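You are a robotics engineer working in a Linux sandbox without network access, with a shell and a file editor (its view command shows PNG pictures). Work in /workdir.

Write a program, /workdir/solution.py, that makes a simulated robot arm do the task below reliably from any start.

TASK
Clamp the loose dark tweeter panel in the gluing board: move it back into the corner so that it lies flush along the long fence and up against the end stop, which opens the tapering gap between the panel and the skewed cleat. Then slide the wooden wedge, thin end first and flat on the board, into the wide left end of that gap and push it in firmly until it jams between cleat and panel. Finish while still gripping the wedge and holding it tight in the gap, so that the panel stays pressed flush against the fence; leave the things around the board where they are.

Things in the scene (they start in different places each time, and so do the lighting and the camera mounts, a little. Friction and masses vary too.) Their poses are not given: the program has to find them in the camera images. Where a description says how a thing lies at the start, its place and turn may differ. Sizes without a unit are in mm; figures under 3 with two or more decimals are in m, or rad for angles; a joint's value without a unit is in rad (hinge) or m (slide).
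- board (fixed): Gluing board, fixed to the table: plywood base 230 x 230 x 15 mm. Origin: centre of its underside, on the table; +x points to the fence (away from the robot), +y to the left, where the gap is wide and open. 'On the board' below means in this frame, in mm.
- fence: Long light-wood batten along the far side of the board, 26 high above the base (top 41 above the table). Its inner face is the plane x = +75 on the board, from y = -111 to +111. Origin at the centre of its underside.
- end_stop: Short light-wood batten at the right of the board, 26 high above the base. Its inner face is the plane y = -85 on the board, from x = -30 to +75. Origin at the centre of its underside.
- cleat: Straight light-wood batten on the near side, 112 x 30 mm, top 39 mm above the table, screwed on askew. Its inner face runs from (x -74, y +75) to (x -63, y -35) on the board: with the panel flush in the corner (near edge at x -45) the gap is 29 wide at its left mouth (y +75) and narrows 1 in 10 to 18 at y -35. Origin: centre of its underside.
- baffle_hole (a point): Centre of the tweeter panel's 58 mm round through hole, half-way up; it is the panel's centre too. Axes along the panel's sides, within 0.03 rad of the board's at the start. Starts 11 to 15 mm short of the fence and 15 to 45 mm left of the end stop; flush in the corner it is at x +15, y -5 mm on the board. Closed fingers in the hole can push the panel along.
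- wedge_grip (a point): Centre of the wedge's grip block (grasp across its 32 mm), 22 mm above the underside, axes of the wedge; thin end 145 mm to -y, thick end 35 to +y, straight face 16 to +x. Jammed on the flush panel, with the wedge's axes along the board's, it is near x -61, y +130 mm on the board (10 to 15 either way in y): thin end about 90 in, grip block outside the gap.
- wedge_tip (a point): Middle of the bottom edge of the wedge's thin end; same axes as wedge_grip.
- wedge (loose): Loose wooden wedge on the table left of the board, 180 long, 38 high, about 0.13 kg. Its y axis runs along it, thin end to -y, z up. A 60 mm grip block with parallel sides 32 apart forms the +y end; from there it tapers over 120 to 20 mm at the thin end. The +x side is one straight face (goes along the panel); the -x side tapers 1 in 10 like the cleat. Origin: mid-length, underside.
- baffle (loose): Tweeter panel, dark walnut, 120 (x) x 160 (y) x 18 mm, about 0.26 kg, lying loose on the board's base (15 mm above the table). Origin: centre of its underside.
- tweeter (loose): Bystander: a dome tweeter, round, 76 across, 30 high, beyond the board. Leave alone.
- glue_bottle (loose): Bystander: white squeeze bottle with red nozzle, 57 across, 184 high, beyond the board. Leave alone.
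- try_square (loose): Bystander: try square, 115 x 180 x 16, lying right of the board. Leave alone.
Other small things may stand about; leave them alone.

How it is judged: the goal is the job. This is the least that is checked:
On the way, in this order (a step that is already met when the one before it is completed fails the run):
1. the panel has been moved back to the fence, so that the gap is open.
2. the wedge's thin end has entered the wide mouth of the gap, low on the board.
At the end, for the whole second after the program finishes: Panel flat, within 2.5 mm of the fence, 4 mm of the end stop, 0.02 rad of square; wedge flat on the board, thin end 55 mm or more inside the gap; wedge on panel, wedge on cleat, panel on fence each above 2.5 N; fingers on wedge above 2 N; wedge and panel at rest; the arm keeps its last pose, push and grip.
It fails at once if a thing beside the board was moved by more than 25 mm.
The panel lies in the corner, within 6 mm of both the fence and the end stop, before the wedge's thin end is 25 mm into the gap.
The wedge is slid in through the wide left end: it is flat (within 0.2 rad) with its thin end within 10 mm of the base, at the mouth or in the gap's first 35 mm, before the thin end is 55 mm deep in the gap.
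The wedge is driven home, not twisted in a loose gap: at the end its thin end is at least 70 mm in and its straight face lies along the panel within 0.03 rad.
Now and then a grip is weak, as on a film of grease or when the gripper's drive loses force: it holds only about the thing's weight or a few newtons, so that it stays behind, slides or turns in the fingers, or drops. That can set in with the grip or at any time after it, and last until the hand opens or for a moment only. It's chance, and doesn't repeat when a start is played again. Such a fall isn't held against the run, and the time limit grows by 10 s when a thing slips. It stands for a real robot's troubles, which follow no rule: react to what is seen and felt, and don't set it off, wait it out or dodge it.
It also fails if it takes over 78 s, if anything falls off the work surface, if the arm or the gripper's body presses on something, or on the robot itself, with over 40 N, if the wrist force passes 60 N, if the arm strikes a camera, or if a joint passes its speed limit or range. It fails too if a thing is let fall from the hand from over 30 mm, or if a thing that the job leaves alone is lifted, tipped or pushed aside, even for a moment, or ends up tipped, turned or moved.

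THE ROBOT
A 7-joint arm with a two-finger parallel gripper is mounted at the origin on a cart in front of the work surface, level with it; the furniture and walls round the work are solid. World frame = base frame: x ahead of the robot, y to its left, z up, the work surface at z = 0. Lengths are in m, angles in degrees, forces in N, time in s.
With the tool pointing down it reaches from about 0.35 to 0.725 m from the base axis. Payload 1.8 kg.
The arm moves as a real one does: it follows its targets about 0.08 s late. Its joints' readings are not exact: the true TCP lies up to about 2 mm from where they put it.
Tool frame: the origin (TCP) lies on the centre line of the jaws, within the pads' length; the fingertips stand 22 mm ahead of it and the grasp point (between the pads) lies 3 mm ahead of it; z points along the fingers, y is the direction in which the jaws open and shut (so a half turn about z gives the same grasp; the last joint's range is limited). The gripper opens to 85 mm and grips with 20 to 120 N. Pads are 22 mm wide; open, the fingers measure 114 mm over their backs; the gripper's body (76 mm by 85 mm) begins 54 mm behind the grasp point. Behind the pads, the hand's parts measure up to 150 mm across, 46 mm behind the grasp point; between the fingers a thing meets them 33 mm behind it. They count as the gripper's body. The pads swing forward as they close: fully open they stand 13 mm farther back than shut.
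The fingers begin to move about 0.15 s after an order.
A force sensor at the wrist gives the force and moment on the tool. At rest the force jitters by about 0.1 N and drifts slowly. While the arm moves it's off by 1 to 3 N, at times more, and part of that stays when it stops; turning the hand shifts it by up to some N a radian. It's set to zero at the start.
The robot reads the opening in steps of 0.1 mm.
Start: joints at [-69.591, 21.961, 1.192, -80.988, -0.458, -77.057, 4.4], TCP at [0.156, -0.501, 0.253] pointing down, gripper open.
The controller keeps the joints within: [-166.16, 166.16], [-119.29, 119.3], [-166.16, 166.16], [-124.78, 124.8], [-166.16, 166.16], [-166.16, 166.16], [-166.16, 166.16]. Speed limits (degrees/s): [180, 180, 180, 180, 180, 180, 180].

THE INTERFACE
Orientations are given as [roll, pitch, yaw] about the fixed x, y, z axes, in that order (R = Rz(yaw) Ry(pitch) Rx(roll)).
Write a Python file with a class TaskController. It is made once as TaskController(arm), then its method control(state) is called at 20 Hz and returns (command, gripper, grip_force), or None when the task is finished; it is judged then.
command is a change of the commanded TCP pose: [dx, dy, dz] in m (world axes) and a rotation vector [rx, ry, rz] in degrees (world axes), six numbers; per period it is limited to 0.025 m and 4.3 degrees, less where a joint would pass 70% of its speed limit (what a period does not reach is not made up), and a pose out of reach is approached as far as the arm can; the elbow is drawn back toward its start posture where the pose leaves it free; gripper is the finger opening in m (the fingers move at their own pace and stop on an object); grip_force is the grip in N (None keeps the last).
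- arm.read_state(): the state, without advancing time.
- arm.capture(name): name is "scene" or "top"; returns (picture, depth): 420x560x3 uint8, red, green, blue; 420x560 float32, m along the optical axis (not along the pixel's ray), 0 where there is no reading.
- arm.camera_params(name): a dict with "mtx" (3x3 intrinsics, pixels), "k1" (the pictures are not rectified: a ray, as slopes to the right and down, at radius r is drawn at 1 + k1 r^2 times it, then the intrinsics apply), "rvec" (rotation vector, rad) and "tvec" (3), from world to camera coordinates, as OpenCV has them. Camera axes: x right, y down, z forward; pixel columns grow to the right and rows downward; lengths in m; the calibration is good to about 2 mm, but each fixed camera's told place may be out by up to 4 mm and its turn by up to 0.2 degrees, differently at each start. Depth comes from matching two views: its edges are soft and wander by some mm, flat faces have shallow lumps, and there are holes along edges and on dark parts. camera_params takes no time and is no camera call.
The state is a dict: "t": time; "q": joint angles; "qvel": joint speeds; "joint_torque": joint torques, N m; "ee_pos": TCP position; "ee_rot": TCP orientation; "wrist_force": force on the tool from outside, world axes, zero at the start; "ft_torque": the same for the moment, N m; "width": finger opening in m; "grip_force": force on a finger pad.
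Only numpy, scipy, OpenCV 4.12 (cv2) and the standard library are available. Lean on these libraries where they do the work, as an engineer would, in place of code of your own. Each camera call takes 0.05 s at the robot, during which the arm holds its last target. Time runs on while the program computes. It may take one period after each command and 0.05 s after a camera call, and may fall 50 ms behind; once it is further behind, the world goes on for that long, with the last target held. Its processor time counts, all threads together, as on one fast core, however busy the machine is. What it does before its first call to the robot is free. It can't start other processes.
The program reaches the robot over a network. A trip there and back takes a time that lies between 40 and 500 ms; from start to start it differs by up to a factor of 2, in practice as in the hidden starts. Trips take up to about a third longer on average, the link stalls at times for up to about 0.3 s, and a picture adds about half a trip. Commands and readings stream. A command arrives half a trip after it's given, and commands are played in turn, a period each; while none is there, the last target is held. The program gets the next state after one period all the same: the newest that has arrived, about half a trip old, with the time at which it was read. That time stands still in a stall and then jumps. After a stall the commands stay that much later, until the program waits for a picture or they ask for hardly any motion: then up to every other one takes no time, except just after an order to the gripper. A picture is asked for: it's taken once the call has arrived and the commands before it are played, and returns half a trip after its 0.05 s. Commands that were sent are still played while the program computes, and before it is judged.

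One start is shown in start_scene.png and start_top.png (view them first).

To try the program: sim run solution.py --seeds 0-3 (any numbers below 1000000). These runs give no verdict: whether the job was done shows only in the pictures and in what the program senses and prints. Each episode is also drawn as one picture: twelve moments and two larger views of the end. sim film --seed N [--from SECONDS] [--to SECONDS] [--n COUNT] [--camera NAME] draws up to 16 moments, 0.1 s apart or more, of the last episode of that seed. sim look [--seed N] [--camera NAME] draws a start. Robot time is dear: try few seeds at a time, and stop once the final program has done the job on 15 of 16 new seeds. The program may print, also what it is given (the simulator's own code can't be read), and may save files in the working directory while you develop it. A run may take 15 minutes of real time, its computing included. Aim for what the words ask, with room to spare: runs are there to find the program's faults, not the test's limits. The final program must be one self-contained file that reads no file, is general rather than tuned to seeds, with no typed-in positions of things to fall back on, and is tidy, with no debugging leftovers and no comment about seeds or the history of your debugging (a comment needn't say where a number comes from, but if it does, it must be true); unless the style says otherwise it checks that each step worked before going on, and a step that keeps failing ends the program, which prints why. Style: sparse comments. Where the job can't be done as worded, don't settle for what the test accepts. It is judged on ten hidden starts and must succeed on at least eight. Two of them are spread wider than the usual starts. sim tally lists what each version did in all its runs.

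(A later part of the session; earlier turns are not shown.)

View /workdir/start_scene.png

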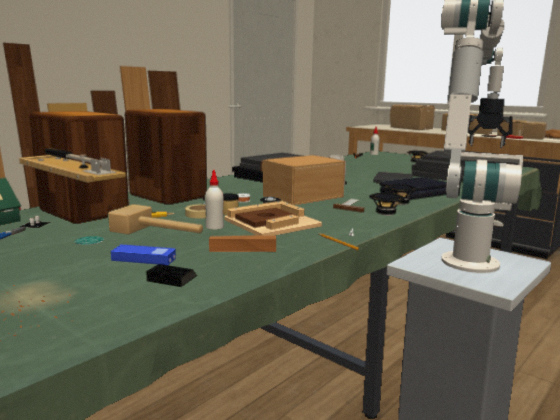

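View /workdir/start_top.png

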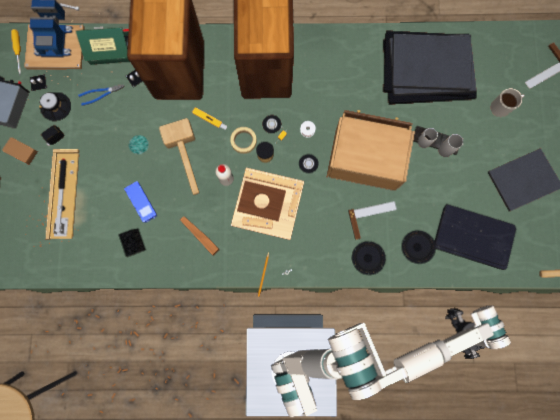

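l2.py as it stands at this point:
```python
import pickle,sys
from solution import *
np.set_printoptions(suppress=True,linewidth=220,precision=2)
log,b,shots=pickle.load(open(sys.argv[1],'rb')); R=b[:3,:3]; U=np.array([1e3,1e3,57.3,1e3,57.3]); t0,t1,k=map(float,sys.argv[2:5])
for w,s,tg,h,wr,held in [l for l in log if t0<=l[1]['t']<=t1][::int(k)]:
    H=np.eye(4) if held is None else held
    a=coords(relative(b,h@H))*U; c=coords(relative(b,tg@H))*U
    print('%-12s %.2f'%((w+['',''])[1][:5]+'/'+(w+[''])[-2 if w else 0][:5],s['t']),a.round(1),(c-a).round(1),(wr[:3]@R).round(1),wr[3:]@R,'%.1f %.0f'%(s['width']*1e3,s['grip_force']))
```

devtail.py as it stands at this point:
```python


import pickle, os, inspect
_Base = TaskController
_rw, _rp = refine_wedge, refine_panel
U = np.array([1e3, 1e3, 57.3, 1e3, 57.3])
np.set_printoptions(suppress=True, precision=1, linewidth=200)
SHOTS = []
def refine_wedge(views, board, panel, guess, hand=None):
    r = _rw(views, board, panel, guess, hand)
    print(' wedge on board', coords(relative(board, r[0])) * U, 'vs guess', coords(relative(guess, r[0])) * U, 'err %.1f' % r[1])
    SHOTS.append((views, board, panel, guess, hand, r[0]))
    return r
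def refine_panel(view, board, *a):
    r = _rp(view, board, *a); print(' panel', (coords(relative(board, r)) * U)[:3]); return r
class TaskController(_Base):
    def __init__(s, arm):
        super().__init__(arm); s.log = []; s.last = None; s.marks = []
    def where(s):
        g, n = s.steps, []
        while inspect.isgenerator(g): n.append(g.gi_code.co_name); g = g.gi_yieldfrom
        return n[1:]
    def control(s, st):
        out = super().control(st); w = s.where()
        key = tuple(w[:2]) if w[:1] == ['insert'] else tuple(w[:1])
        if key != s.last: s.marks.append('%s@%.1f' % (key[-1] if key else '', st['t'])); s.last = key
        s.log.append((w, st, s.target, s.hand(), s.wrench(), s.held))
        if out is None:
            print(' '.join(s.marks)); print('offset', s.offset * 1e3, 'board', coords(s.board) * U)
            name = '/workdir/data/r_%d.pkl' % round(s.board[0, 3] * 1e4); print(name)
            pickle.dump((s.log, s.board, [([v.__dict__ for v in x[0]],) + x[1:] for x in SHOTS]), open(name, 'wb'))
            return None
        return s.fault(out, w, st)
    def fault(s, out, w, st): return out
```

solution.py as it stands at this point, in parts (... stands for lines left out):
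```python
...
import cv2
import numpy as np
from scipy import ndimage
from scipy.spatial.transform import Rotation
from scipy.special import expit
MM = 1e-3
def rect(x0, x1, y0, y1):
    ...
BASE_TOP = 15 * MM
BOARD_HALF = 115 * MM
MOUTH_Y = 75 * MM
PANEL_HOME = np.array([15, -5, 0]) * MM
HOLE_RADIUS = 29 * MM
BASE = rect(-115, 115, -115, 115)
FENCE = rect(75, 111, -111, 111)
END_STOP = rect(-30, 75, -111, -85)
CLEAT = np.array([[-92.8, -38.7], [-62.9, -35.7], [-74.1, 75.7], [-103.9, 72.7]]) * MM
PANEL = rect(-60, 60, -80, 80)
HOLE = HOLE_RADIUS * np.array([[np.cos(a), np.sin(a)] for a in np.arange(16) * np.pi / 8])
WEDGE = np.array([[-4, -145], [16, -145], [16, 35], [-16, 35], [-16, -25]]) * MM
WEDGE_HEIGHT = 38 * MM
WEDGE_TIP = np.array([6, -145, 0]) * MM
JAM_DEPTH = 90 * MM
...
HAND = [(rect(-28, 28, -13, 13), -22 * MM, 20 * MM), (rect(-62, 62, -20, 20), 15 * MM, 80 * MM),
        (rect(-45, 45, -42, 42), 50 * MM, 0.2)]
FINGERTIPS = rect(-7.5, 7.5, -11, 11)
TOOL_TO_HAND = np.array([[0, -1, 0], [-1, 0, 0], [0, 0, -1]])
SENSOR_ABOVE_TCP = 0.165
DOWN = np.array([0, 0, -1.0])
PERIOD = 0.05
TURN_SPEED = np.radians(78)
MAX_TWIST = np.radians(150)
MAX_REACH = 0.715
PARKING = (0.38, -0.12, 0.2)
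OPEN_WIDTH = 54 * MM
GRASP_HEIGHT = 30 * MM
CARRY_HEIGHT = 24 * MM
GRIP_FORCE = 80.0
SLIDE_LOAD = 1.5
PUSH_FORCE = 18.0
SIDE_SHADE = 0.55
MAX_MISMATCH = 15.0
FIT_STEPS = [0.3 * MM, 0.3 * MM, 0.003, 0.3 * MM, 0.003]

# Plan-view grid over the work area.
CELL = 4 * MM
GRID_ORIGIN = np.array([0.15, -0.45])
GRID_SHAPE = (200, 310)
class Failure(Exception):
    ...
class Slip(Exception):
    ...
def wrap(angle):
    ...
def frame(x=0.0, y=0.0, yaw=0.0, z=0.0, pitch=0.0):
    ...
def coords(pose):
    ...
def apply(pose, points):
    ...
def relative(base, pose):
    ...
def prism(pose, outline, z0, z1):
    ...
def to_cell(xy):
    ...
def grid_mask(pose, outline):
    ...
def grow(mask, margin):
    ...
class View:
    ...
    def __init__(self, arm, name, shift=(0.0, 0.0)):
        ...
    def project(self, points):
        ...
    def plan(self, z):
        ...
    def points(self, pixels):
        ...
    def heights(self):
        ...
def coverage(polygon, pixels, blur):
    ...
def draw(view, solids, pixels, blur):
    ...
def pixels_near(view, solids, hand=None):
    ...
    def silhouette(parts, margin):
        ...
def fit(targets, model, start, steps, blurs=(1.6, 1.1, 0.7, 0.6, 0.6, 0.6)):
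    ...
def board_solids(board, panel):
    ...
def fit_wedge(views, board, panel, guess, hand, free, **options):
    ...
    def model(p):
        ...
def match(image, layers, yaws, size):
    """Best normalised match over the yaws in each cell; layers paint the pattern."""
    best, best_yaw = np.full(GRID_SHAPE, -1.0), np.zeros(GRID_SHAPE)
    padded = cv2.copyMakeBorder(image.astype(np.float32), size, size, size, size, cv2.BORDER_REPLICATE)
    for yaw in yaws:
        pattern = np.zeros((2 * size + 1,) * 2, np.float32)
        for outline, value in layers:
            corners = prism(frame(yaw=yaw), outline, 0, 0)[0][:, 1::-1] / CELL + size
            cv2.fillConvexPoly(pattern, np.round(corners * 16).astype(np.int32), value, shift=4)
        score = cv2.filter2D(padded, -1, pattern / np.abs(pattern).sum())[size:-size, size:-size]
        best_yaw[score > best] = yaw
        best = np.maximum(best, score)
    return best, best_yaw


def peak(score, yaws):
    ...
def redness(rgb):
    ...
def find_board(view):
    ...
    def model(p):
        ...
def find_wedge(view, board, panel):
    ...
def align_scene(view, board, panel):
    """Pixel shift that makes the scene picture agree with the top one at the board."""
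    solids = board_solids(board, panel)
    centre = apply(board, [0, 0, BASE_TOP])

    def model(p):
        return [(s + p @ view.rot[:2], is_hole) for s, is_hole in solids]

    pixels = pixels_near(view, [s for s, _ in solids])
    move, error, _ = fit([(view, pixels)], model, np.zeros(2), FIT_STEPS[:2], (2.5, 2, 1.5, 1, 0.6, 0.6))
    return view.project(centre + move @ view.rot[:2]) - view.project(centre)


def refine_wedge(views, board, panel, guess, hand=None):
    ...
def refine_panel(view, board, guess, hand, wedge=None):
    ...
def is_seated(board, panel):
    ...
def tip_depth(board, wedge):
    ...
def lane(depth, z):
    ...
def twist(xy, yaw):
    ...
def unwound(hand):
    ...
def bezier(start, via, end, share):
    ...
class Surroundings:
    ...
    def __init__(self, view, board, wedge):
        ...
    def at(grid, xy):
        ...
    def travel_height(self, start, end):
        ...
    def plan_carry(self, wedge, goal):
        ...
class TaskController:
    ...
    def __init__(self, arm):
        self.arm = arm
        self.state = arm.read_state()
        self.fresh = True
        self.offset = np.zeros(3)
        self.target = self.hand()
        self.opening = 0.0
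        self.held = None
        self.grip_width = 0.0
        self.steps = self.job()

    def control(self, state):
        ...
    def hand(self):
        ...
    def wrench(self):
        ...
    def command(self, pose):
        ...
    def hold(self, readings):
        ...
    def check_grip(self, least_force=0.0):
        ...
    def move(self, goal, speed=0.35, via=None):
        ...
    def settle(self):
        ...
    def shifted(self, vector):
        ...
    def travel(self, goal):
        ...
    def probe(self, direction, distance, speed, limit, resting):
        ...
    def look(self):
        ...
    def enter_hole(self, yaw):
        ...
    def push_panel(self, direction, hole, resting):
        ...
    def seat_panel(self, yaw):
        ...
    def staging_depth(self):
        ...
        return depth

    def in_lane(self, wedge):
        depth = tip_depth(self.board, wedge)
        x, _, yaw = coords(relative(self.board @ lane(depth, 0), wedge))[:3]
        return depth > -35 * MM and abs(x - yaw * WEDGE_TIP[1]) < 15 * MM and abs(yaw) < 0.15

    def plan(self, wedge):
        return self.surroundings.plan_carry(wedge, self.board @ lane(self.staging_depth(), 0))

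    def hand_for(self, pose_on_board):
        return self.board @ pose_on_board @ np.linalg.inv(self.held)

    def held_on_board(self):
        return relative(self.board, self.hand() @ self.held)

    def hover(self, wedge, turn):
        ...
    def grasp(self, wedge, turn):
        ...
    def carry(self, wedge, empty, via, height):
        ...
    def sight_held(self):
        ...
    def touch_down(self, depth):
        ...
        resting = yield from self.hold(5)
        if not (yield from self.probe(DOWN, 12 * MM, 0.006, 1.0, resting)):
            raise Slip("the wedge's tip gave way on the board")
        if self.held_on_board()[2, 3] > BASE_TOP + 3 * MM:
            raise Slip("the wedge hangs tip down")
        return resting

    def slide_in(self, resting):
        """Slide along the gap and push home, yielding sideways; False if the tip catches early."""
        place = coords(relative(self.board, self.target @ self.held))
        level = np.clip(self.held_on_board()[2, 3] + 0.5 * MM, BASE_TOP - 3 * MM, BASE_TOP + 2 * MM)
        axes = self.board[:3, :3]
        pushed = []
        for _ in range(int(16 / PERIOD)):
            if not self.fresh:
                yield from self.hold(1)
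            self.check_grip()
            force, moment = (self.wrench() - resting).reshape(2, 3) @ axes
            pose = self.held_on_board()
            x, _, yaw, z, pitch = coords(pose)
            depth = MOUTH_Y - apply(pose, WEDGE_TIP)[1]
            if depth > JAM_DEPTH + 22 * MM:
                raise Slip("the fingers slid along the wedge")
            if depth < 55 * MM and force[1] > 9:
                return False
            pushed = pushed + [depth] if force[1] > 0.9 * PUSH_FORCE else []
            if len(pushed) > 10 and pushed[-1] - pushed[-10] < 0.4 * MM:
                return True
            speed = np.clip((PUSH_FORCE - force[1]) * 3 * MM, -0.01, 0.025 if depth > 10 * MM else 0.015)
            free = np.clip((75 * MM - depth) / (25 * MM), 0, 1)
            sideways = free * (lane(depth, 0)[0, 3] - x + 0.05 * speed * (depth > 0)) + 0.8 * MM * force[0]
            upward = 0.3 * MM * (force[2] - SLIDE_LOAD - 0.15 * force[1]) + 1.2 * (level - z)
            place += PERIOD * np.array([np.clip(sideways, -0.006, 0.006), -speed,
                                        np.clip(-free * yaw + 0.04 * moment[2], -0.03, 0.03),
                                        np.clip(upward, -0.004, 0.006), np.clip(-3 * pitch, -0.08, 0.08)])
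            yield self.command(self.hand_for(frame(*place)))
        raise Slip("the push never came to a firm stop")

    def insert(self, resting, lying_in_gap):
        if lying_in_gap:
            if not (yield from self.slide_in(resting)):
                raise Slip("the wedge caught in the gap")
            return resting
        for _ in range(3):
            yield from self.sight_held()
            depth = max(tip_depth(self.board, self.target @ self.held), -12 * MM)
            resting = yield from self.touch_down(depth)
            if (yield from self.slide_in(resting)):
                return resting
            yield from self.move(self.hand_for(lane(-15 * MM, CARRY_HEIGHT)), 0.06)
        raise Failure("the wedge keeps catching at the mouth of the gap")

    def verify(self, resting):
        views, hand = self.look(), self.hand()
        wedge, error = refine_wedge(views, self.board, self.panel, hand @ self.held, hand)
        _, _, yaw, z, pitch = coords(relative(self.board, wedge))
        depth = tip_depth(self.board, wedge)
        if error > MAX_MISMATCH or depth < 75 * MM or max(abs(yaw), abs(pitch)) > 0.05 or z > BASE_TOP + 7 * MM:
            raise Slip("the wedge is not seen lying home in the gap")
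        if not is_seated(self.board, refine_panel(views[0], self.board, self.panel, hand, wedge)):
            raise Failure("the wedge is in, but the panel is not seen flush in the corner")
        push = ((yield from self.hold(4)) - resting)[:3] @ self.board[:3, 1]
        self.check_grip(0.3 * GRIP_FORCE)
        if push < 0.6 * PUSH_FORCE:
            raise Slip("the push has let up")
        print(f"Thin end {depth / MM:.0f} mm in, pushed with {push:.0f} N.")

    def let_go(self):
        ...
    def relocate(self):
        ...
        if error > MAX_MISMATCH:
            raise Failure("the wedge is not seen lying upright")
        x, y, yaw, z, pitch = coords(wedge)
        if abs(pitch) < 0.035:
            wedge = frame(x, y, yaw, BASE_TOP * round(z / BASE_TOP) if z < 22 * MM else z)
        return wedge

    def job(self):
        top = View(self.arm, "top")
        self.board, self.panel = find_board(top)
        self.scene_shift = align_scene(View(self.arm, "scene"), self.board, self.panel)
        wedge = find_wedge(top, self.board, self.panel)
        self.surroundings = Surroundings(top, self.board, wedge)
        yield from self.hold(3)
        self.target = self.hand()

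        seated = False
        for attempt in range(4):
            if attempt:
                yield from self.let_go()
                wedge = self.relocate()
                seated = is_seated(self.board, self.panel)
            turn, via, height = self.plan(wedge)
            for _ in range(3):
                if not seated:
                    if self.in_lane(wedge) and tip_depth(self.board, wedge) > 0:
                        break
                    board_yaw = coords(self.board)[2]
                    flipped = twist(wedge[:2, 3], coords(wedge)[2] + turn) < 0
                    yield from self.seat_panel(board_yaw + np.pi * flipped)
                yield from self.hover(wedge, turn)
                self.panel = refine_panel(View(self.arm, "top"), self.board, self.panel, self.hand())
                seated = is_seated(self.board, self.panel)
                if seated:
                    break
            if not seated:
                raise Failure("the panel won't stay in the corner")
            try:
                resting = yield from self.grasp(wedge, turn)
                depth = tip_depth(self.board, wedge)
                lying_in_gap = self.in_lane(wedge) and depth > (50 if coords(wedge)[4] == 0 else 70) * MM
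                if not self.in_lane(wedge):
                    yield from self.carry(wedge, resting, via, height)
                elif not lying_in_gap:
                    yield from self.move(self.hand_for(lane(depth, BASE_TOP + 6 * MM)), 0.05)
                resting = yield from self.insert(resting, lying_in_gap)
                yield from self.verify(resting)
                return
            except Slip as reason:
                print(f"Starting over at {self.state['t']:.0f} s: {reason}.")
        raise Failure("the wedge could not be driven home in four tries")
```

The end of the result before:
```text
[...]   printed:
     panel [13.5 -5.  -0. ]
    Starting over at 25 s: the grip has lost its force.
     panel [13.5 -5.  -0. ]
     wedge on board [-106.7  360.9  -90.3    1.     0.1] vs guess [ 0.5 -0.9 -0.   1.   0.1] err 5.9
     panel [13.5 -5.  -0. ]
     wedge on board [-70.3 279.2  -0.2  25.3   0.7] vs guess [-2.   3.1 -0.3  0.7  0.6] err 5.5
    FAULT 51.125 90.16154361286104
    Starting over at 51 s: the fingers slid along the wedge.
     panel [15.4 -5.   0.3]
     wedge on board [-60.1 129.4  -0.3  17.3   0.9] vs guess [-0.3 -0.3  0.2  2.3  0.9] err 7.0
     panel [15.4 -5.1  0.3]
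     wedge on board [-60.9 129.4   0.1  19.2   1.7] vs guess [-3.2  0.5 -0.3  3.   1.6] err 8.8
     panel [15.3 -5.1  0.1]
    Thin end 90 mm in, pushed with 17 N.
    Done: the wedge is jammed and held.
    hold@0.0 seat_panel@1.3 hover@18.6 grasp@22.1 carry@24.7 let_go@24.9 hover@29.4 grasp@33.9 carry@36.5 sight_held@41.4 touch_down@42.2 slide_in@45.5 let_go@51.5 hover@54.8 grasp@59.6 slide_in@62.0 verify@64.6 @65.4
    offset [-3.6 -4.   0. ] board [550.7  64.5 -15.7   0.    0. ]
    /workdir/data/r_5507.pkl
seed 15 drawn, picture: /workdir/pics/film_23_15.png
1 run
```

```bash
cd /workdir; python3 l2.py data/r_5507.pkl 49.5 52.5 2;  python3 l2.py data/r_5507.pkl 60.5 66 3; python3 l2.py data/r_6154.pkl 46.5 52 4; sim film --seed 15 --from 50.6 --to 66 --n 12
```

View /workdir/pics/film_23_15.png

```text
slide/slide  49.52 [-61.8 152.9   0.1  15.3   0.1] [-0.3 -5.7 -0.  -0.5 -0.1] [-0.8 -2.2  0.2] [ 0.66 -0.39  0.18] 30.7 81
slide/slide  49.62 [-61.6 149.9   0.1  15.2   0. ] [-0.5 -5.2 -0.  -0.4 -0. ] [-0.5 -2.6 -0.3] [ 0.75 -0.38  0.2 ] 30.7 81
slide/slide  49.73 [-61.3 147.4   0.1  15.2  -0. ] [-0.6 -5.1 -0.  -0.4 -0. ] [-0.1 -2.4 -0.7] [ 0.76 -0.39  0.2 ] 30.7 81
slide/slide  49.83 [-61.1 144.7   0.1  15.2  -0. ] [-0.6 -5.  -0.  -0.4  0. ] [ 0.5 -2.2 -1. ] [ 0.76 -0.37  0.22] 30.7 81
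slide/slide  49.92 [-60.9 142.1   0.1  15.2  -0. ] [-0.7 -4.9  0.  -0.4  0. ] [ 0.5 -2.  -0.6] [ 0.75 -0.42  0.21] 30.7 81
slide/slide  50.02 [-60.7 139.6   0.2  15.2  -0. ] [-0.7 -4.8 -0.  -0.5  0. ] [ 1.1 -1.6 -0.7] [ 0.71 -0.39  0.22] 30.7 81
slide/slide  50.12 [-60.4 137.1   0.2  15.2  -0. ] [-0.6 -4.8  0.  -0.5  0. ] [ 1.6 -1.7 -0.4] [ 0.72 -0.36  0.23] 30.7 81
slide/slide  50.23 [-60.2 134.4   0.2  15.2  -0. ] [-0.7 -4.7  0.  -0.5  0. ] [ 1.3 -1.7 -0.6] [ 0.71 -0.44  0.21] 30.7 81
slide/slide  50.33 [-59.9 131.6   0.1  15.1   0. ] [-0.7 -4.4  0.1 -0.5  0. ] [ 1.6 -1.8 -0.7] [ 0.75 -0.38  0.19] 30.7 81
slide/slide  50.42 [-59.6 130.    0.1  15.3   0.2] [-0.6 -5.2  0.2 -0.6 -0.2] [2.2 0.1 0.2] [ 0.63 -0.36  0.2 ] 30.7 81
slide/slide  50.52 [-59.6 130.    0.1  15.4   0.2] [-0.1 -7.7  0.1 -0.8 -0.3] [ 5.   1.5 -1.2] [ 0.48 -0.16  0.1 ] 30.7 81
slide/slide  50.62 [-59.6 130.    0.1  15.8   0.5] [  0.4 -10.2   0.1  -1.3  -0.7] [ 5.4  3.7 -0.7] [ 0.43 -0.14  0.09] 30.7 81
slide/slide  50.73 [-59.6 130.    0.1  16.    0.7] [  1.  -12.7   0.1  -1.7  -1.1] [ 5.5  5.5 -0.4] [ 0.38 -0.19  0.11] 30.7 81
slide/slide  50.83 [-59.6 129.9   0.1  16.3   0.8] [  1.6 -15.    0.1  -2.1  -1.5] [ 5.9  7.1 -0.1] [ 0.35 -0.15  0.1 ] 30.7 81
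slide/slide  50.92 [-59.6 129.9   0.1  16.4   0.9] [  2.2 -17.1   0.1  -2.5  -1.8] [5.3 7.5 0.4] [ 0.39 -0.19  0.11] 30.7 81
slide/slide  51.02 [-59.6 129.9   0.1  16.5   0.9] [  2.7 -18.9   0.2  -2.8  -2.1] [4.5 8.3 0.7] [ 0.34 -0.22  0.11] 30.7 81
slide/slide  51.12 [-59.6 129.8   0.1  16.7   1. ] [  3.1 -20.6   0.2  -3.1  -2.5] [3.7 8.7 0.6] [ 0.45 -0.25  0.15] 30.7 81
slide/slide  51.23 [-59.6 129.7   0.1  17.    1. ] [  3.6 -21.9   0.2  -3.7  -2.8] [ 3.7  9.9 -0.5] [ 0.56 -0.27  0.25] 30.7 80
slide/slide  51.33 [-59.6 129.5   0.   17.2   0.9] [  4.  -22.9   0.3  -4.2  -3. ] [ 4.2 10.7 -2.2] [ 0.7  -0.29  0.28] 30.7 80
slide/slide  51.42 [-59.5 112.6  -0.   15.9  -1.3] [ 3.9 -8.1  0.4 -3.1 -0.6] [-2.3 -3.2  1.8] [ 0.62 -0.38  0.11] 30.7 80
move/move    51.52 [ -56.9  103.2 -179.6   45.9    1.8] [ 2.  -0.4 -0.2 -1.3 -0.1] [-4.8 -4.2  3.5] [ 0.82 -0.31  0.1 ] 30.7 80
move/move    51.62 [-57.  105.  179.9  44.9   1.6] [ 0.2 -1.5 -0.6  1.1 -0.2] [-4.  -1.7  0.6] [ 0.7  -0.34  0.06] 30.7 80
hold/hold    51.73 [-57.  103.1 179.9  44.2   1.8] [-0.1  0.5 -0.8  2.  -0.4] [-3.  -2.8  1.4] [ 0.71 -0.29  0.11] 30.7 80
hold/hold    51.83 [-57.1 102.  179.2  44.    1.8] [ 0.   1.7 -0.1  2.2 -0.3] [-2.5 -3.5 -0.2] [ 0.74 -0.36  0.11] 30.7 80
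hold/hold    51.92 [-57.1 101.8 179.1  44.5   1.7] [ 0.1  1.8  0.   1.7 -0.3] [-2.4 -3.9 -0.4] [ 0.75 -0.34  0.12] 33.4 0
hold/hold    52.02 [-57.1 102.  179.3  45.    1.6] [-0.   1.6 -0.2  1.2 -0.2] [-2.5 -3.9 -0.4] [ 0.73 -0.32  0.12] 33.4 0
hold/hold    52.12 [-56.7 102.5 179.2  45.5   1.6] [-0.4  1.2 -0.2  0.7 -0.1] [-2.2 -3.8 -0. ] [ 0.76 -0.38  0.11] 35.9 0
hold/hold    52.23 [-55.2 103.5 179.2  46.1   1.3] [-1.9  0.1 -0.1  0.1  0.1] [-2.5 -3.6  0.1] [ 0.69 -0.46  0.14] 50.4 0
move/move    52.33 [-55.7 103.7 179.1  46.2   1.3] [-1.4 -0.1 -0.1  0.9  0.1] [-2.  -3.8  0.2] [ 0.74 -0.38  0.11] 54.0 0
move/move    52.42 [-55.5 104.1 179.1  46.2   1.3] [-1.6 -0.5 -0.1  7.6  0.2] [-1.9 -3.6  0.1] [ 0.72 -0.37  0.12] 54.0 0
probe/probe  60.54 [-59.8 129.6  -0.3  78.    0.1] [-0.3 -0.2 -0.  -6.5 -0.1] [ 1.5 -0.6  0.4] [0.11 0.26 0.03] 54.0 0
probe/probe  60.69 [-59.9 129.5  -0.3  72.8   0. ] [-0.2 -0.1 -0.  -5.8 -0. ] [ 1.4 -0.3 -0. ] [0.05 0.26 0.02] 54.0 0
probe/probe  60.84 [-59.9 129.5  -0.3  67.9   0. ] [-0.2 -0.1 -0.  -5.4 -0. ] [ 1.2 -0.7  0.3] [0.11 0.23 0.03] 54.0 0
probe/probe  60.99 [-60.  129.5  -0.3  63.3   0. ] [-0.1 -0.1 -0.  -5.3 -0. ] [1.6 0.  0. ] [0.   0.28 0.02] 54.0 0
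probe/probe  61.14 [-60.  129.5  -0.3  58.7  -0. ] [-0.1 -0.1 -0.  -5.2  0. ] [ 1.2 -0.6 -0.2] [0.12 0.22 0.03] 54.0 0
probe/probe  61.29 [-60.  129.5  -0.3  54.3  -0. ] [-0.1 -0.1 -0.  -5.3  0. ] [ 0.9  0.1 -0.2] [-0.03  0.17  0.02] 54.0 0
settl/hold   61.44 [-60.  129.5  -0.3  50.   -0. ] [-0.1 -0.1 -0.  -4.   0. ] [ 1.5 -0.6  0.2] [0.13 0.28 0.03] 54.0 0
hold/hold    61.59 [-60.2 129.4  -0.4  46.1  -0. ] [ 0.1 -0.   0.  -0.1  0. ] [ 1.3 -0.5  0.3] [0.09 0.25 0.02] 54.0 0
hold/hold    61.74 [-60.1 129.3  -0.3  45.4  -0.1] [ 0.   0.1 -0.   0.6  0.1] [ 1.  -0.6  0.4] [0.09 0.19 0.02] 54.0 0
hold/hold    61.89 [-58.8 129.    0.3  44.8  -0.2] [-1.3  0.4 -0.7  1.2  0.2] [ 4.   0.9 -2.3] [-0.06  0.41  0.02] 34.6 0
slide/slide  62.04 [-57.5 129.4   0.4  15.   -0. ] [-2.4 -0.6 -0.7  0.8  0.2] [3.6 0.5 2. ] [-0.08  0.38  0.25] 30.8 80
slide/slide  62.19 [-57.6 129.4   0.3  15.1   0. ] [-1.9 -4.4 -0.5  0.7  0.2] [ 7.1  3.2 -3. ] [-0.02  0.38  0.35] 30.8 80
slide/slide  62.34 [-57.6 129.5   0.4  15.5   0.3] [-1.  -8.2 -0.4  0.1 -0.2] [ 9.9  6.1 -3.5] [-0.24  0.48  0.29] 30.8 80
slide/slide  62.49 [-57.6 129.5   0.4  16.    0.7] [ -0.1 -12.   -0.3  -0.8  -0.9] [ 9.4  8.7 -1.5] [-0.38  0.34  0.31] 30.8 80
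slide/slide  62.64 [-57.6 129.5   0.4  16.3   0.9] [  0.8 -15.3  -0.3  -1.4  -1.5] [ 9.8 10.8 -1.2] [-0.42  0.37  0.26] 30.8 80
slide/slide  62.79 [-57.6 129.5   0.4  16.4   0.9] [  1.7 -18.1  -0.2  -1.7  -1.9] [ 8.2 11.5  0.3] [-0.44  0.33  0.18] 30.8 80
slide/slide  62.94 [-57.6 129.5   0.4  16.4   0.9] [  2.5 -20.6  -0.2  -2.   -2.3] [ 7.3 12.3 -0.2] [-0.34  0.23  0.15] 30.8 80
slide/slide  63.09 [-57.6 129.4   0.4  16.4   0.8] [  3.3 -22.6  -0.1  -2.4  -2.6] [ 7.7 13.4 -2.1] [-0.21  0.17  0.18] 30.8 80
slide/slide  63.24 [-57.6 129.3   0.4  16.6   0.7] [  4.  -24.1  -0.   -3.1  -2.8] [ 7.3 13.8 -3.3] [0.03 0.11 0.19] 30.8 80
slide/slide  63.39 [-57.6 129.2   0.4  16.6   0.6] [  4.8 -25.5   0.   -3.7  -3. ] [ 7.4 14.6 -4.4] [0.14 0.04 0.22] 30.8 80
slide/slide  63.54 [-57.6 129.2   0.4  16.6   0.5] [  5.5 -26.7   0.1  -4.2  -3.2] [ 6.7 14.9 -1. ] [0.31 0.05 0.2 ] 30.8 80
slide/slide  63.69 [-57.6 129.1   0.4  16.6   0.4] [  6.1 -27.8   0.1  -4.5  -3.3] [ 5.6 15.1  0.9] [ 0.41 -0.05  0.19] 30.8 80
slide/slide  63.84 [-57.6 129.1   0.4  16.6   0.4] [  6.6 -28.9   0.2  -4.8  -3.4] [ 4.5 15.2  2.6] [ 0.51 -0.14  0.16] 30.8 81
slide/slide  63.99 [-57.6 129.1   0.4  16.5   0.3] [  7.  -29.9   0.2  -4.9  -3.5] [ 4.2 15.5  3.6] [ 0.54 -0.16  0.15] 30.8 81
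slide/slide  64.14 [-57.6 129.    0.4  16.4   0.3] [  7.4 -30.6   0.3  -5.   -3.6] [ 4.1 16.   4. ] [ 0.55 -0.16  0.12] 30.8 81
slide/slide  64.29 [-57.6 129.    0.4  16.4   0.2] [  7.7 -31.2   0.3  -5.1  -3.7] [ 3.8 16.3  4.7] [ 0.59 -0.19  0.09] 30.8 81
slide/slide  64.44 [-57.6 129.    0.4  16.3   0.2] [  8.  -31.6   0.3  -5.1  -3.7] [ 3.2 16.5  5.3] [ 0.58 -0.27  0.09] 30.8 81
hold/hold    64.59 [-57.6 128.9   0.4  16.2   0.1] [  8.2 -31.9   0.3  -5.1  -3.7] [ 2.9 16.4  5.5] [ 0.61 -0.29  0.07] 30.8 81
hold/hold    65.32 [-57.6 128.9   0.4  16.1   0.1] [  8.2 -31.9   0.3  -5.   -3.7] [ 2.5 16.6  6.3] [ 0.6  -0.3   0.05] 30.8 81
probe/probe  46.54 [-63.5 205.1  -1.   42.4  -7.3] [ 0.1 -1.8 -0.1 -7.1  0. ] [-0.6  0.5  0.7] [ 0.02 -0.1   0.01] 54.0 0
hold/hold    46.74 [-63.5 204.4  -1.   36.5  -7.3] [ 0.1 -1.  -0.1 -1.1  0. ] [-0.4  0.6  0.2] [-0.03 -0.08  0.02] 54.0 0
hold/hold    46.94 [-63.7 204.   -1.1  34.5  -7.3] [ 0.2 -0.6 -0.1  0.8  0. ] [-1.1  0.7  0.5] [-0.03 -0.18  0.02] 54.0 0
hold/hold    47.14 [-63.9 203.9  -1.   33.5  -7.4] [ 0.4 -0.5 -0.1  1.9  0.1] [-0.5  0.9  0.3] [-0.05 -0.13  0.02] 35.8 0
/move        47.34 [-64.  199.4  -0.6   4.6  -7.3] [ 0.4 -0.6 -0.5  2.4  0.5] [-0.7  0.4  0.7] [ 0.   -0.15  0.01] 31.0 80
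/move        47.54 [-64.8 200.4  -0.8   5.2  -6.9] [ 0.8 -0.9  0.2  7.4  2.9] [-0.7  1.2 -0.6] [-0.07 -0.13  0.01] 31.0 79
/move        47.74 [-64.9 201.9  -0.4  10.9  -4.7] [ 0.5 -1.6  0.3  8.2  3.8] [-0.5  0.5 -0.6] [ 0.02 -0.11  0.  ] 30.8 79
sight/hold   47.93 [-63.1 198.4  -0.3  18.2  -1.6] [-1.4  2.   0.3  2.8  1.6] [-0.2  0.8 -1. ] [-0.06 -0.03  0.  ] 30.8 79
sight/hold   48.14 [-63.8 199.8  -0.1  21.2  -0. ] [-0.7  0.6  0.1 -0.2  0. ] [-0.9  0.7 -1.6] [-0.04 -0.14  0.  ] 30.8 79
touch/move   48.65 [-68.2 202.5   1.7  21.    0. ] [ 0.6 -1.3 -0.3  0.  -0. ] [-0.7  0.1 -0.6] [ 0.03 -0.12 -0.02] 30.8 79
touch/move   49.04 [-67.8 202.    1.2  21.1   0. ] [ 3.3 -0.6 -1.2 -0.1 -0. ] [-0.6  0.4 -1. ] [-0.01 -0.13 -0.01] 30.8 79
touch/move   49.24 [-65.1 202.2   0.1  22.6   0.1] [ 0.5 -0.8 -0.1 -1.6 -0.1] [-0.8  0.2 -0.4] [ 0.04 -0.14  0.  ] 30.8 79
touch/hold   49.44 [-64.6 202.1   0.1  21.7   0. ] [ 0.1 -0.7 -0.1 -0.7 -0. ] [-0.8  0.3 -0.8] [-0.01 -0.13 -0.01] 30.8 79
touch/probe  49.64 [-64.6 202.3   0.1  21.2   0. ] [ 0.1 -0.9 -0.1 -0.8 -0. ] [-0.9  0.2 -0.8] [ 0.02 -0.16 -0.01] 30.8 79
touch/probe  49.84 [-64.6 202.4   0.1  20.5  -0. ] [ 0.1 -0.9 -0.1 -1.3  0. ] [-0.8  0.2 -0.8] [ 0.01 -0.14 -0.01] 30.8 79
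touch/probe  50.03 [-63.7 202.8   0.1  19.8   0. ] [-0.8 -1.4 -0.1 -1.8 -0.1] [-1.   0.3 -0.8] [-0.01 -0.17 -0.01] 30.8 79
touch/probe  50.23 [-63.1 203.1   0.1  18.9   0.1] [-1.4 -1.7 -0.1 -2.1 -0.1] [-0.4  0.1 -0.7] [ 0.03 -0.07 -0.  ] 30.8 79
touch/probe  50.44 [-64.1 202.6   0.1  16.9   0. ] [-0.4 -1.2 -0.1 -1.3 -0. ] [-0.7  0.2 -0.9] [ 0.01 -0.13 -0.01] 30.8 79
touch/probe  50.64 [-64.4 202.4   0.1  15.5  -0. ] [-0.1 -1.  -0.1 -1.1  0. ] [-0.7  0.3 -0.5] [-0.01 -0.11 -0.  ] 30.8 79
touch/hold   50.84 [-64.4 202.3   0.1  14.9  -0.1] [-0.1 -0.9 -0.1 -0.8  0.1] [-1.   0.2  1.2] [-0.15 -0.18 -0.01] 31.0 80
slide/slide  51.04 [-64.9 202.4   0.4  14.7  -0.2] [ 0.6 -4.7 -0.4 -0.4  0.3] [-0.4  0.5  2.6] [-0.25 -0.09  0.01] 31.0 80
slide/slide  51.24 [-64.4 198.7   0.2  13.9  -0.1] [ 0.4 -6.1 -0.3  1.   0.3] [-1.2  2.8  8.8] [-0.76 -0.18 -0.  ] 31.0 81
slide/slide  51.44 [-64.3 194.1   0.1  14.3  -0. ] [ 0.5 -6.5 -0.2  1.3  0.2] [-1.   2.6  8.3] [-0.63 -0.18  0.  ] 31.0 81
slide/slide  51.64 [-64.1 189.4   0.   14.6   0.1] [ 0.5 -6.7 -0.2  1.6  0.1] [-1.3  2.7  7.7] [-0.6  -0.22 -0.01] 31.0 80
slide/slide  51.84 [-63.9 184.7  -0.   14.8   0.1] [ 0.6 -7.  -0.1  1.9 -0. ] [-0.6  2.   6.8] [-0.44 -0.1  -0.03] 31.0 80
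picture: /workdir/pics/part_0_15.png
```

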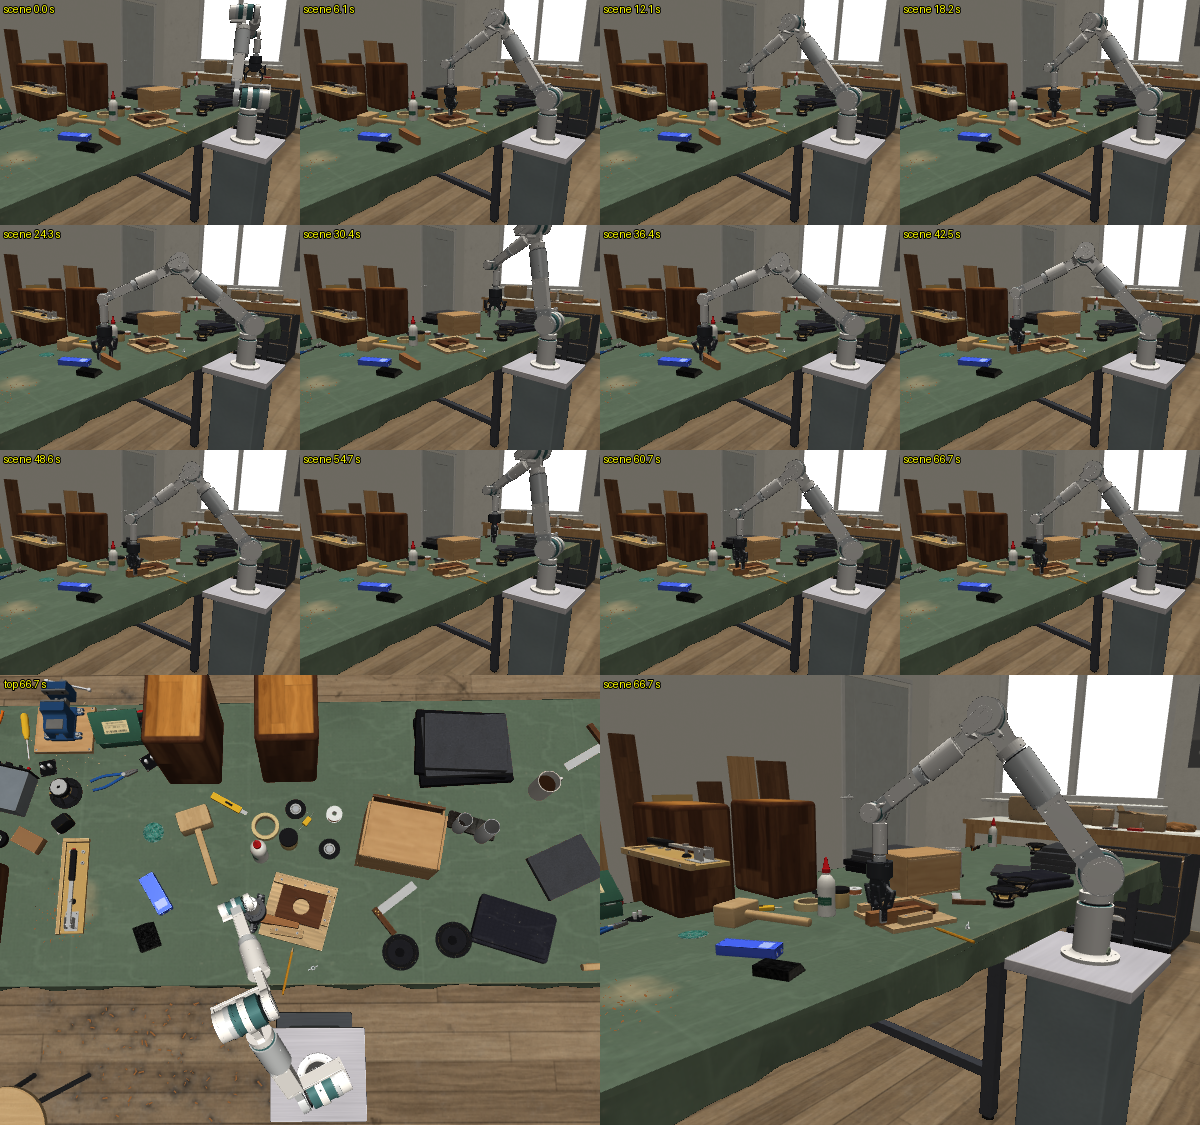

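```bash
cd /workdir; python3 - <<'E'
s=open('solution.py').read()
def R(a,b):
    global s
    assert a in s,a
    s=s.replace(a,b)
old=s[s.index("    def slide_in"):s.index("    def verify")]
R(old,'''    def slide_in(self, resting):
        """Slide along the gap and push home, yielding sideways; False if the tip catches early."""
        level = np.clip(self.held_on_board()[2, 3] + 0.5 * MM, BASE_TOP - 3 * MM, BASE_TOP + 2 * MM)
        place = coords(relative(self.board, self.target @ self.held))
        place[3] = max(place[3], level + 0.5 * MM)
        pushed = []
        for _ in range(int(16 / PERIOD)):
            if not self.fresh:
                yield from self.hold(1)
            self.check_grip()
            (side, push, lift), moment = (self.wrench() - resting).reshape(2, 3) @ self.board[:3, :3]
            pose = self.held_on_board()
            x, _, yaw, z, pitch = coords(pose)
            depth = MOUTH_Y - apply(pose, WEDGE_TIP)[1]
            if depth > JAM_DEPTH + 22 * MM:
                raise Slip("the fingers slid along the wedge")
            if depth < 55 * MM and push > 8 + 0.5 * max(lift, 0):
                return False
            pushed = pushed + [depth] if push > 0.9 * PUSH_FORCE else []
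            if len(pushed) > 10 and pushed[-1] - pushed[-10] < 0.4 * MM:
                return True

            speed = np.clip((PUSH_FORCE - push) * 4 * MM, -0.01, 0.028 if 10 * MM < depth < 78 * MM else 0.016)
            # Steering gives way to feel as the gap closes in.
            free = np.clip((75 * MM - depth) / (25 * MM), 0, 1)
            sideways = free * (lane(depth, 0)[0, 3] - x + 0.05 * speed * (depth > 0)) + 0.9 * MM * side
            turning = 0.04 * moment[2] - free * yaw
            # The push tilts the wrist and would lift the wedge's rear, so lean against that.
            load = SLIDE_LOAD + (1 - free) * (3 + 0.25 * push)
            upward = 0.5 * MM * (lift - load) + 1.2 * (level - z)
            tilting = -3 * pitch - 1.8 * speed * (free == 0 and push > 4)
            rates = [sideways, -speed, turning, upward, tilting]
            place += PERIOD * np.clip(rates, -SLIDE_RATES, SLIDE_RATES)
            yield self.command(self.hand_for(frame(*place)))
        raise Slip("the push never came to a firm stop")

    def insert(self):
        """Line the tip up by sight and drive the wedge in; returns the wrench in free air."""
        for _ in range(3):
            yield from self.sight_held()
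            resting = yield from self.touch_down(max(tip_depth(self.board, self.target @ self.held), -12 * MM))
            if (yield from self.slide_in(resting)):
                return resting
            yield from self.move(self.hand_for(lane(-15 * MM, BASE_TOP + 4 * MM)), 0.06)
        raise Failure("the wedge keeps catching at the mouth of the gap")

''')
R("PUSH_FORCE = 18.0\n","SLIDE_RATES = np.array([0.007, 0.03, 0.03, 0.006, 0.08])\nPUSH_FORCE = 18.0\n")
old=s[s.index("    def job(self)"):]
R(old,'''    # The job

    def prepare(self, wedge, turn):
        """Get the panel into the corner, and confirm it by sight with the hand above the wedge."""
        for _ in range(3):
            if not is_seated(self.board, self.panel):
                if self.in_lane(wedge) and tip_depth(self.board, wedge) > 0:
                    raise Failure("the panel has left the corner with the wedge in the gap")
                flipped = twist(wedge[:2, 3], coords(wedge)[2] + turn) < 0
                yield from self.seat_panel(coords(self.board)[2] + np.pi * flipped)
            yield from self.hover(wedge, turn)
            self.panel = refine_panel(View(self.arm, "top"), self.board, self.panel, self.hand())
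            if is_seated(self.board, self.panel):
                return
        raise Failure("the panel won't stay in the corner")

    def clamp(self, wedge):
        turn, via, height = self.surroundings.plan_carry(wedge, self.board @ lane(self.staging_depth(), 0))
        yield from self.prepare(wedge, turn)
        resting = yield from self.grasp(wedge, turn)
        depth, lies_flat = tip_depth(self.board, wedge), coords(wedge)[4] == 0
        if not self.in_lane(wedge):
            yield from self.carry(wedge, resting, via, height)
            resting = yield from self.insert()
        elif depth < (50 if lies_flat else 70) * MM:
            yield from self.move(self.hand_for(lane(depth, BASE_TOP + 6 * MM)), 0.05)
            resting = yield from self.insert()
        elif not (yield from self.slide_in(resting)):
            raise Slip("the wedge caught in the gap")
        yield from self.verify(resting)

    def job(self):
        top = View(self.arm, "top")
        self.board, self.panel = find_board(top)
        self.scene_shift = align_scene(View(self.arm, "scene"), self.board, self.panel)
        wedge = find_wedge(top, self.board, self.panel)
        self.surroundings = Surroundings(top, self.board, wedge)
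        for attempt in range(4):
            if attempt:
                yield from self.let_go()
                wedge = self.relocate()
            try:
                yield from self.clamp(wedge)
                return
            except Slip as reason:
                print(f"Try {attempt + 1} ended at {self.state['t']:.0f} s: {reason}.")
        raise Failure("the wedge could not be driven home in four tries")
''')
R('''    def plan(self, wedge):
        return self.surroundings.plan_carry(wedge, self.board @ lane(self.staging_depth(), 0))

''','')
R("        self.grip_width = 0.0\n","        self.grip_width = 0.0\n        self.board = self.panel = self.scene_shift = self.surroundings = None\n")
R("    move, error, _ = fit([(view, pixels)], model, np.zeros(2)","    move, _, _ = fit([(view, pixels)], model, np.zeros(2)")
R('"""Best normalised match over','"""Best match over')
open('solution.py','w').write(s)
d=open('devtail.py').read()
d=d.replace("        return n[1:]","        n = [x for x in n[1:] if x not in ('clamp', 'prepare')]\n        return n")
d=d.replace("            print(' '.join(s.marks));","""            sl = [l for l in s.log if 'slide_in' in l[0]]; td = [l for l in s.log if 'touch_down' in l[0] and 'probe' in l[0]]
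            if sl and td:
                Rb = s.board[:3, :3]; print(' end', coords(s.held_on_board()) * U if s.held is not None else None, 'touch z %.1f' % (relative(s.board, td[-1][3] @ td[-1][5])[2, 3] * 1e3), 'F', (s.wrench() - td[0][4])[:3] @ Rb)
            print(' '.join(s.marks));""")
open('devtail.py','w').write(d)
E
cat solution.py devtail.py > dev.py; sim run dev.py --seeds 20-23 | grep -v drawn
```

```text
seed 20: ran (60.77 s, 2.27 s of it while the program computed)
  peaks (forces smoothed over 0.04 s; joint_speed as a share of its limit): {'wrist_N': 20.63, 'joint_speed': 0.44}
  printed:
     panel [16.  -4.8  0.1]
     wedge on board [-68.9 272.4  -0.3  53.1   0. ] vs guess [-5.  -0.8 -0.3  1.8  0. ] err 14.1
    Try 1 ended at 36 s: the wedge hangs tip down.
     panel [16.1 -4.8  0.1]
     wedge on board [-66.7 229.5   1.5   4.9  -5.1] vs guess [-0.4 -1.  -0.7  4.9 -5.1] err 5.5
     panel [16.  -4.8  0.1]
     wedge on board [-70.6 232.3   0.9  20.2  -0.4] vs guess [-2.8 -0.5  0.6 -0.  -0.5] err 6.8
     wedge on board [-60.4 131.5  -0.4  16.6   0. ] vs guess [-0.2  2.  -0.   0.3 -0. ] err 7.4
     panel [15.8 -4.8  0.3]
    Thin end 88 mm in, pushed with 18 N.
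    Done: the wedge is jammed and held.
     end [-60.1 129.6  -0.4  16.2   0. ] touch z 14.4 F [-1.9 17.4  4.3]
    seat_panel@0.0 hover@17.2 grasp@21.1 carry@23.6 sight_held@29.8 touch_down@30.9 let_go@36.4 hover@40.3 grasp@45.4 move@48.0 sight_held@48.7 touch_down@49.3 slide_in@51.7 verify@58.6 @59.4
    offset [-1.5  2.9  0. ] board [583.6  60.7   0.9   0.    0. ]
    /workdir/data/r_5836.pkl
seed 21: ran (57.62 s, 2.14 s of it while the program computed)
  peaks (forces smoothed over 0.04 s; joint_speed as a share of its limit): {'wrist_N': 19.75, 'joint_speed': 0.57}
  printed:
     panel [15.2 -5.4 -0.1]
    Try 1 ended at 27 s: the grip has lost its force.
     panel [15.2 -5.4 -0.1]
     wedge on board [-279.2  444.5   75.5    4.1    0. ] vs guess [-1.9  3.1  0.2  4.1  0. ] err 5.5
     panel [15.2 -5.4 -0.1]
     wedge on board [-70.  266.6   0.9  25.    0.6] vs guess [-5.  -8.5  0.7  1.3  0.6] err 6.5
     wedge on board [-60.7 129.3  -0.4  16.9   0.6] vs guess [ 1.9 -1.  -0.7  1.9  0.6] err 9.6
     panel [15.1 -5.4 -0.1]
    Thin end 91 mm in, pushed with 18 N.
    Done: the wedge is jammed and held.
     end [-62.6 130.3   0.2  15.    0. ] touch z 13.8 F [ 0.7 17.9 10. ]
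    seat_panel@0.0 hover@18.8 grasp@22.8 carry@25.3 let_go@27.1 hover@32.5 grasp@36.9 carry@39.4 sight_held@44.5 touch_down@45.0 slide_in@48.4 verify@55.5 @56.3
    offset [-8.4 -6.2  0. ] board [571.7 -33.4 -14.2   0.    0. ]
    /workdir/data/r_5717.pkl
seed 22: ran (45.51 s, 1.5 s of it while the program computed)
  peaks (forces smoothed over 0.04 s; joint_speed as a share of its limit): {'wrist_N': 24.09, 'joint_speed': 0.28}
  printed:
     panel [16.2 -5.4 -0.1]
     wedge on board [-68.3 270.7  -0.6  25.   -0.1] vs guess [-3.4 -2.5 -0.6  0.9 -0.1] err 5.4
     wedge on board [-59.2 129.6  -1.5  16.2  -0.6] vs guess [ 1.2 -1.9 -1.5  1.3 -0.7] err 9.3
     panel [15.9 -5.4  0.1]
    Thin end 90 mm in, pushed with 19 N.
    Done: the wedge is jammed and held.
     end [-60.5 131.5   0.   14.9   0. ] touch z 14.4 F [ 1.2 19.3 10.7]
    seat_panel@0.0 hover@19.7 grasp@22.7 carry@25.1 sight_held@32.9 touch_down@33.7 slide_in@36.6 verify@43.4 @44.1
    offset [-1.9  1.3  0. ] board [555.5  -9.8   5.3   0.    0. ]
    /workdir/data/r_5555.pkl
seed 23: ran (36.8 s, 1.13 s of it while the program computed)
  peaks (forces smoothed over 0.04 s; joint_speed as a share of its limit): {'wrist_N': 31.25, 'joint_speed': 0.47}
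  printed:
     panel [14.3 -5.6  0.1]
     wedge on board [-67.3 240.7   0.1  52.2   1. ] vs guess [-3.  -3.3  0.1  2.1  0.9] err 15.6
    Try 1 ended at 33 s: the wedge has moved in the hand.
    Stopped: the hand ran into something.
    seat_panel@0.0 hover@18.6 grasp@22.7 carry@25.2 sight_held@32.3 let_go@32.8 @35.5
    offset [-3.8  2.   0. ] board [625.2 100.5 -13.6   0.    0. ]
    /workdir/data/r_6252.pkl
4 run
```

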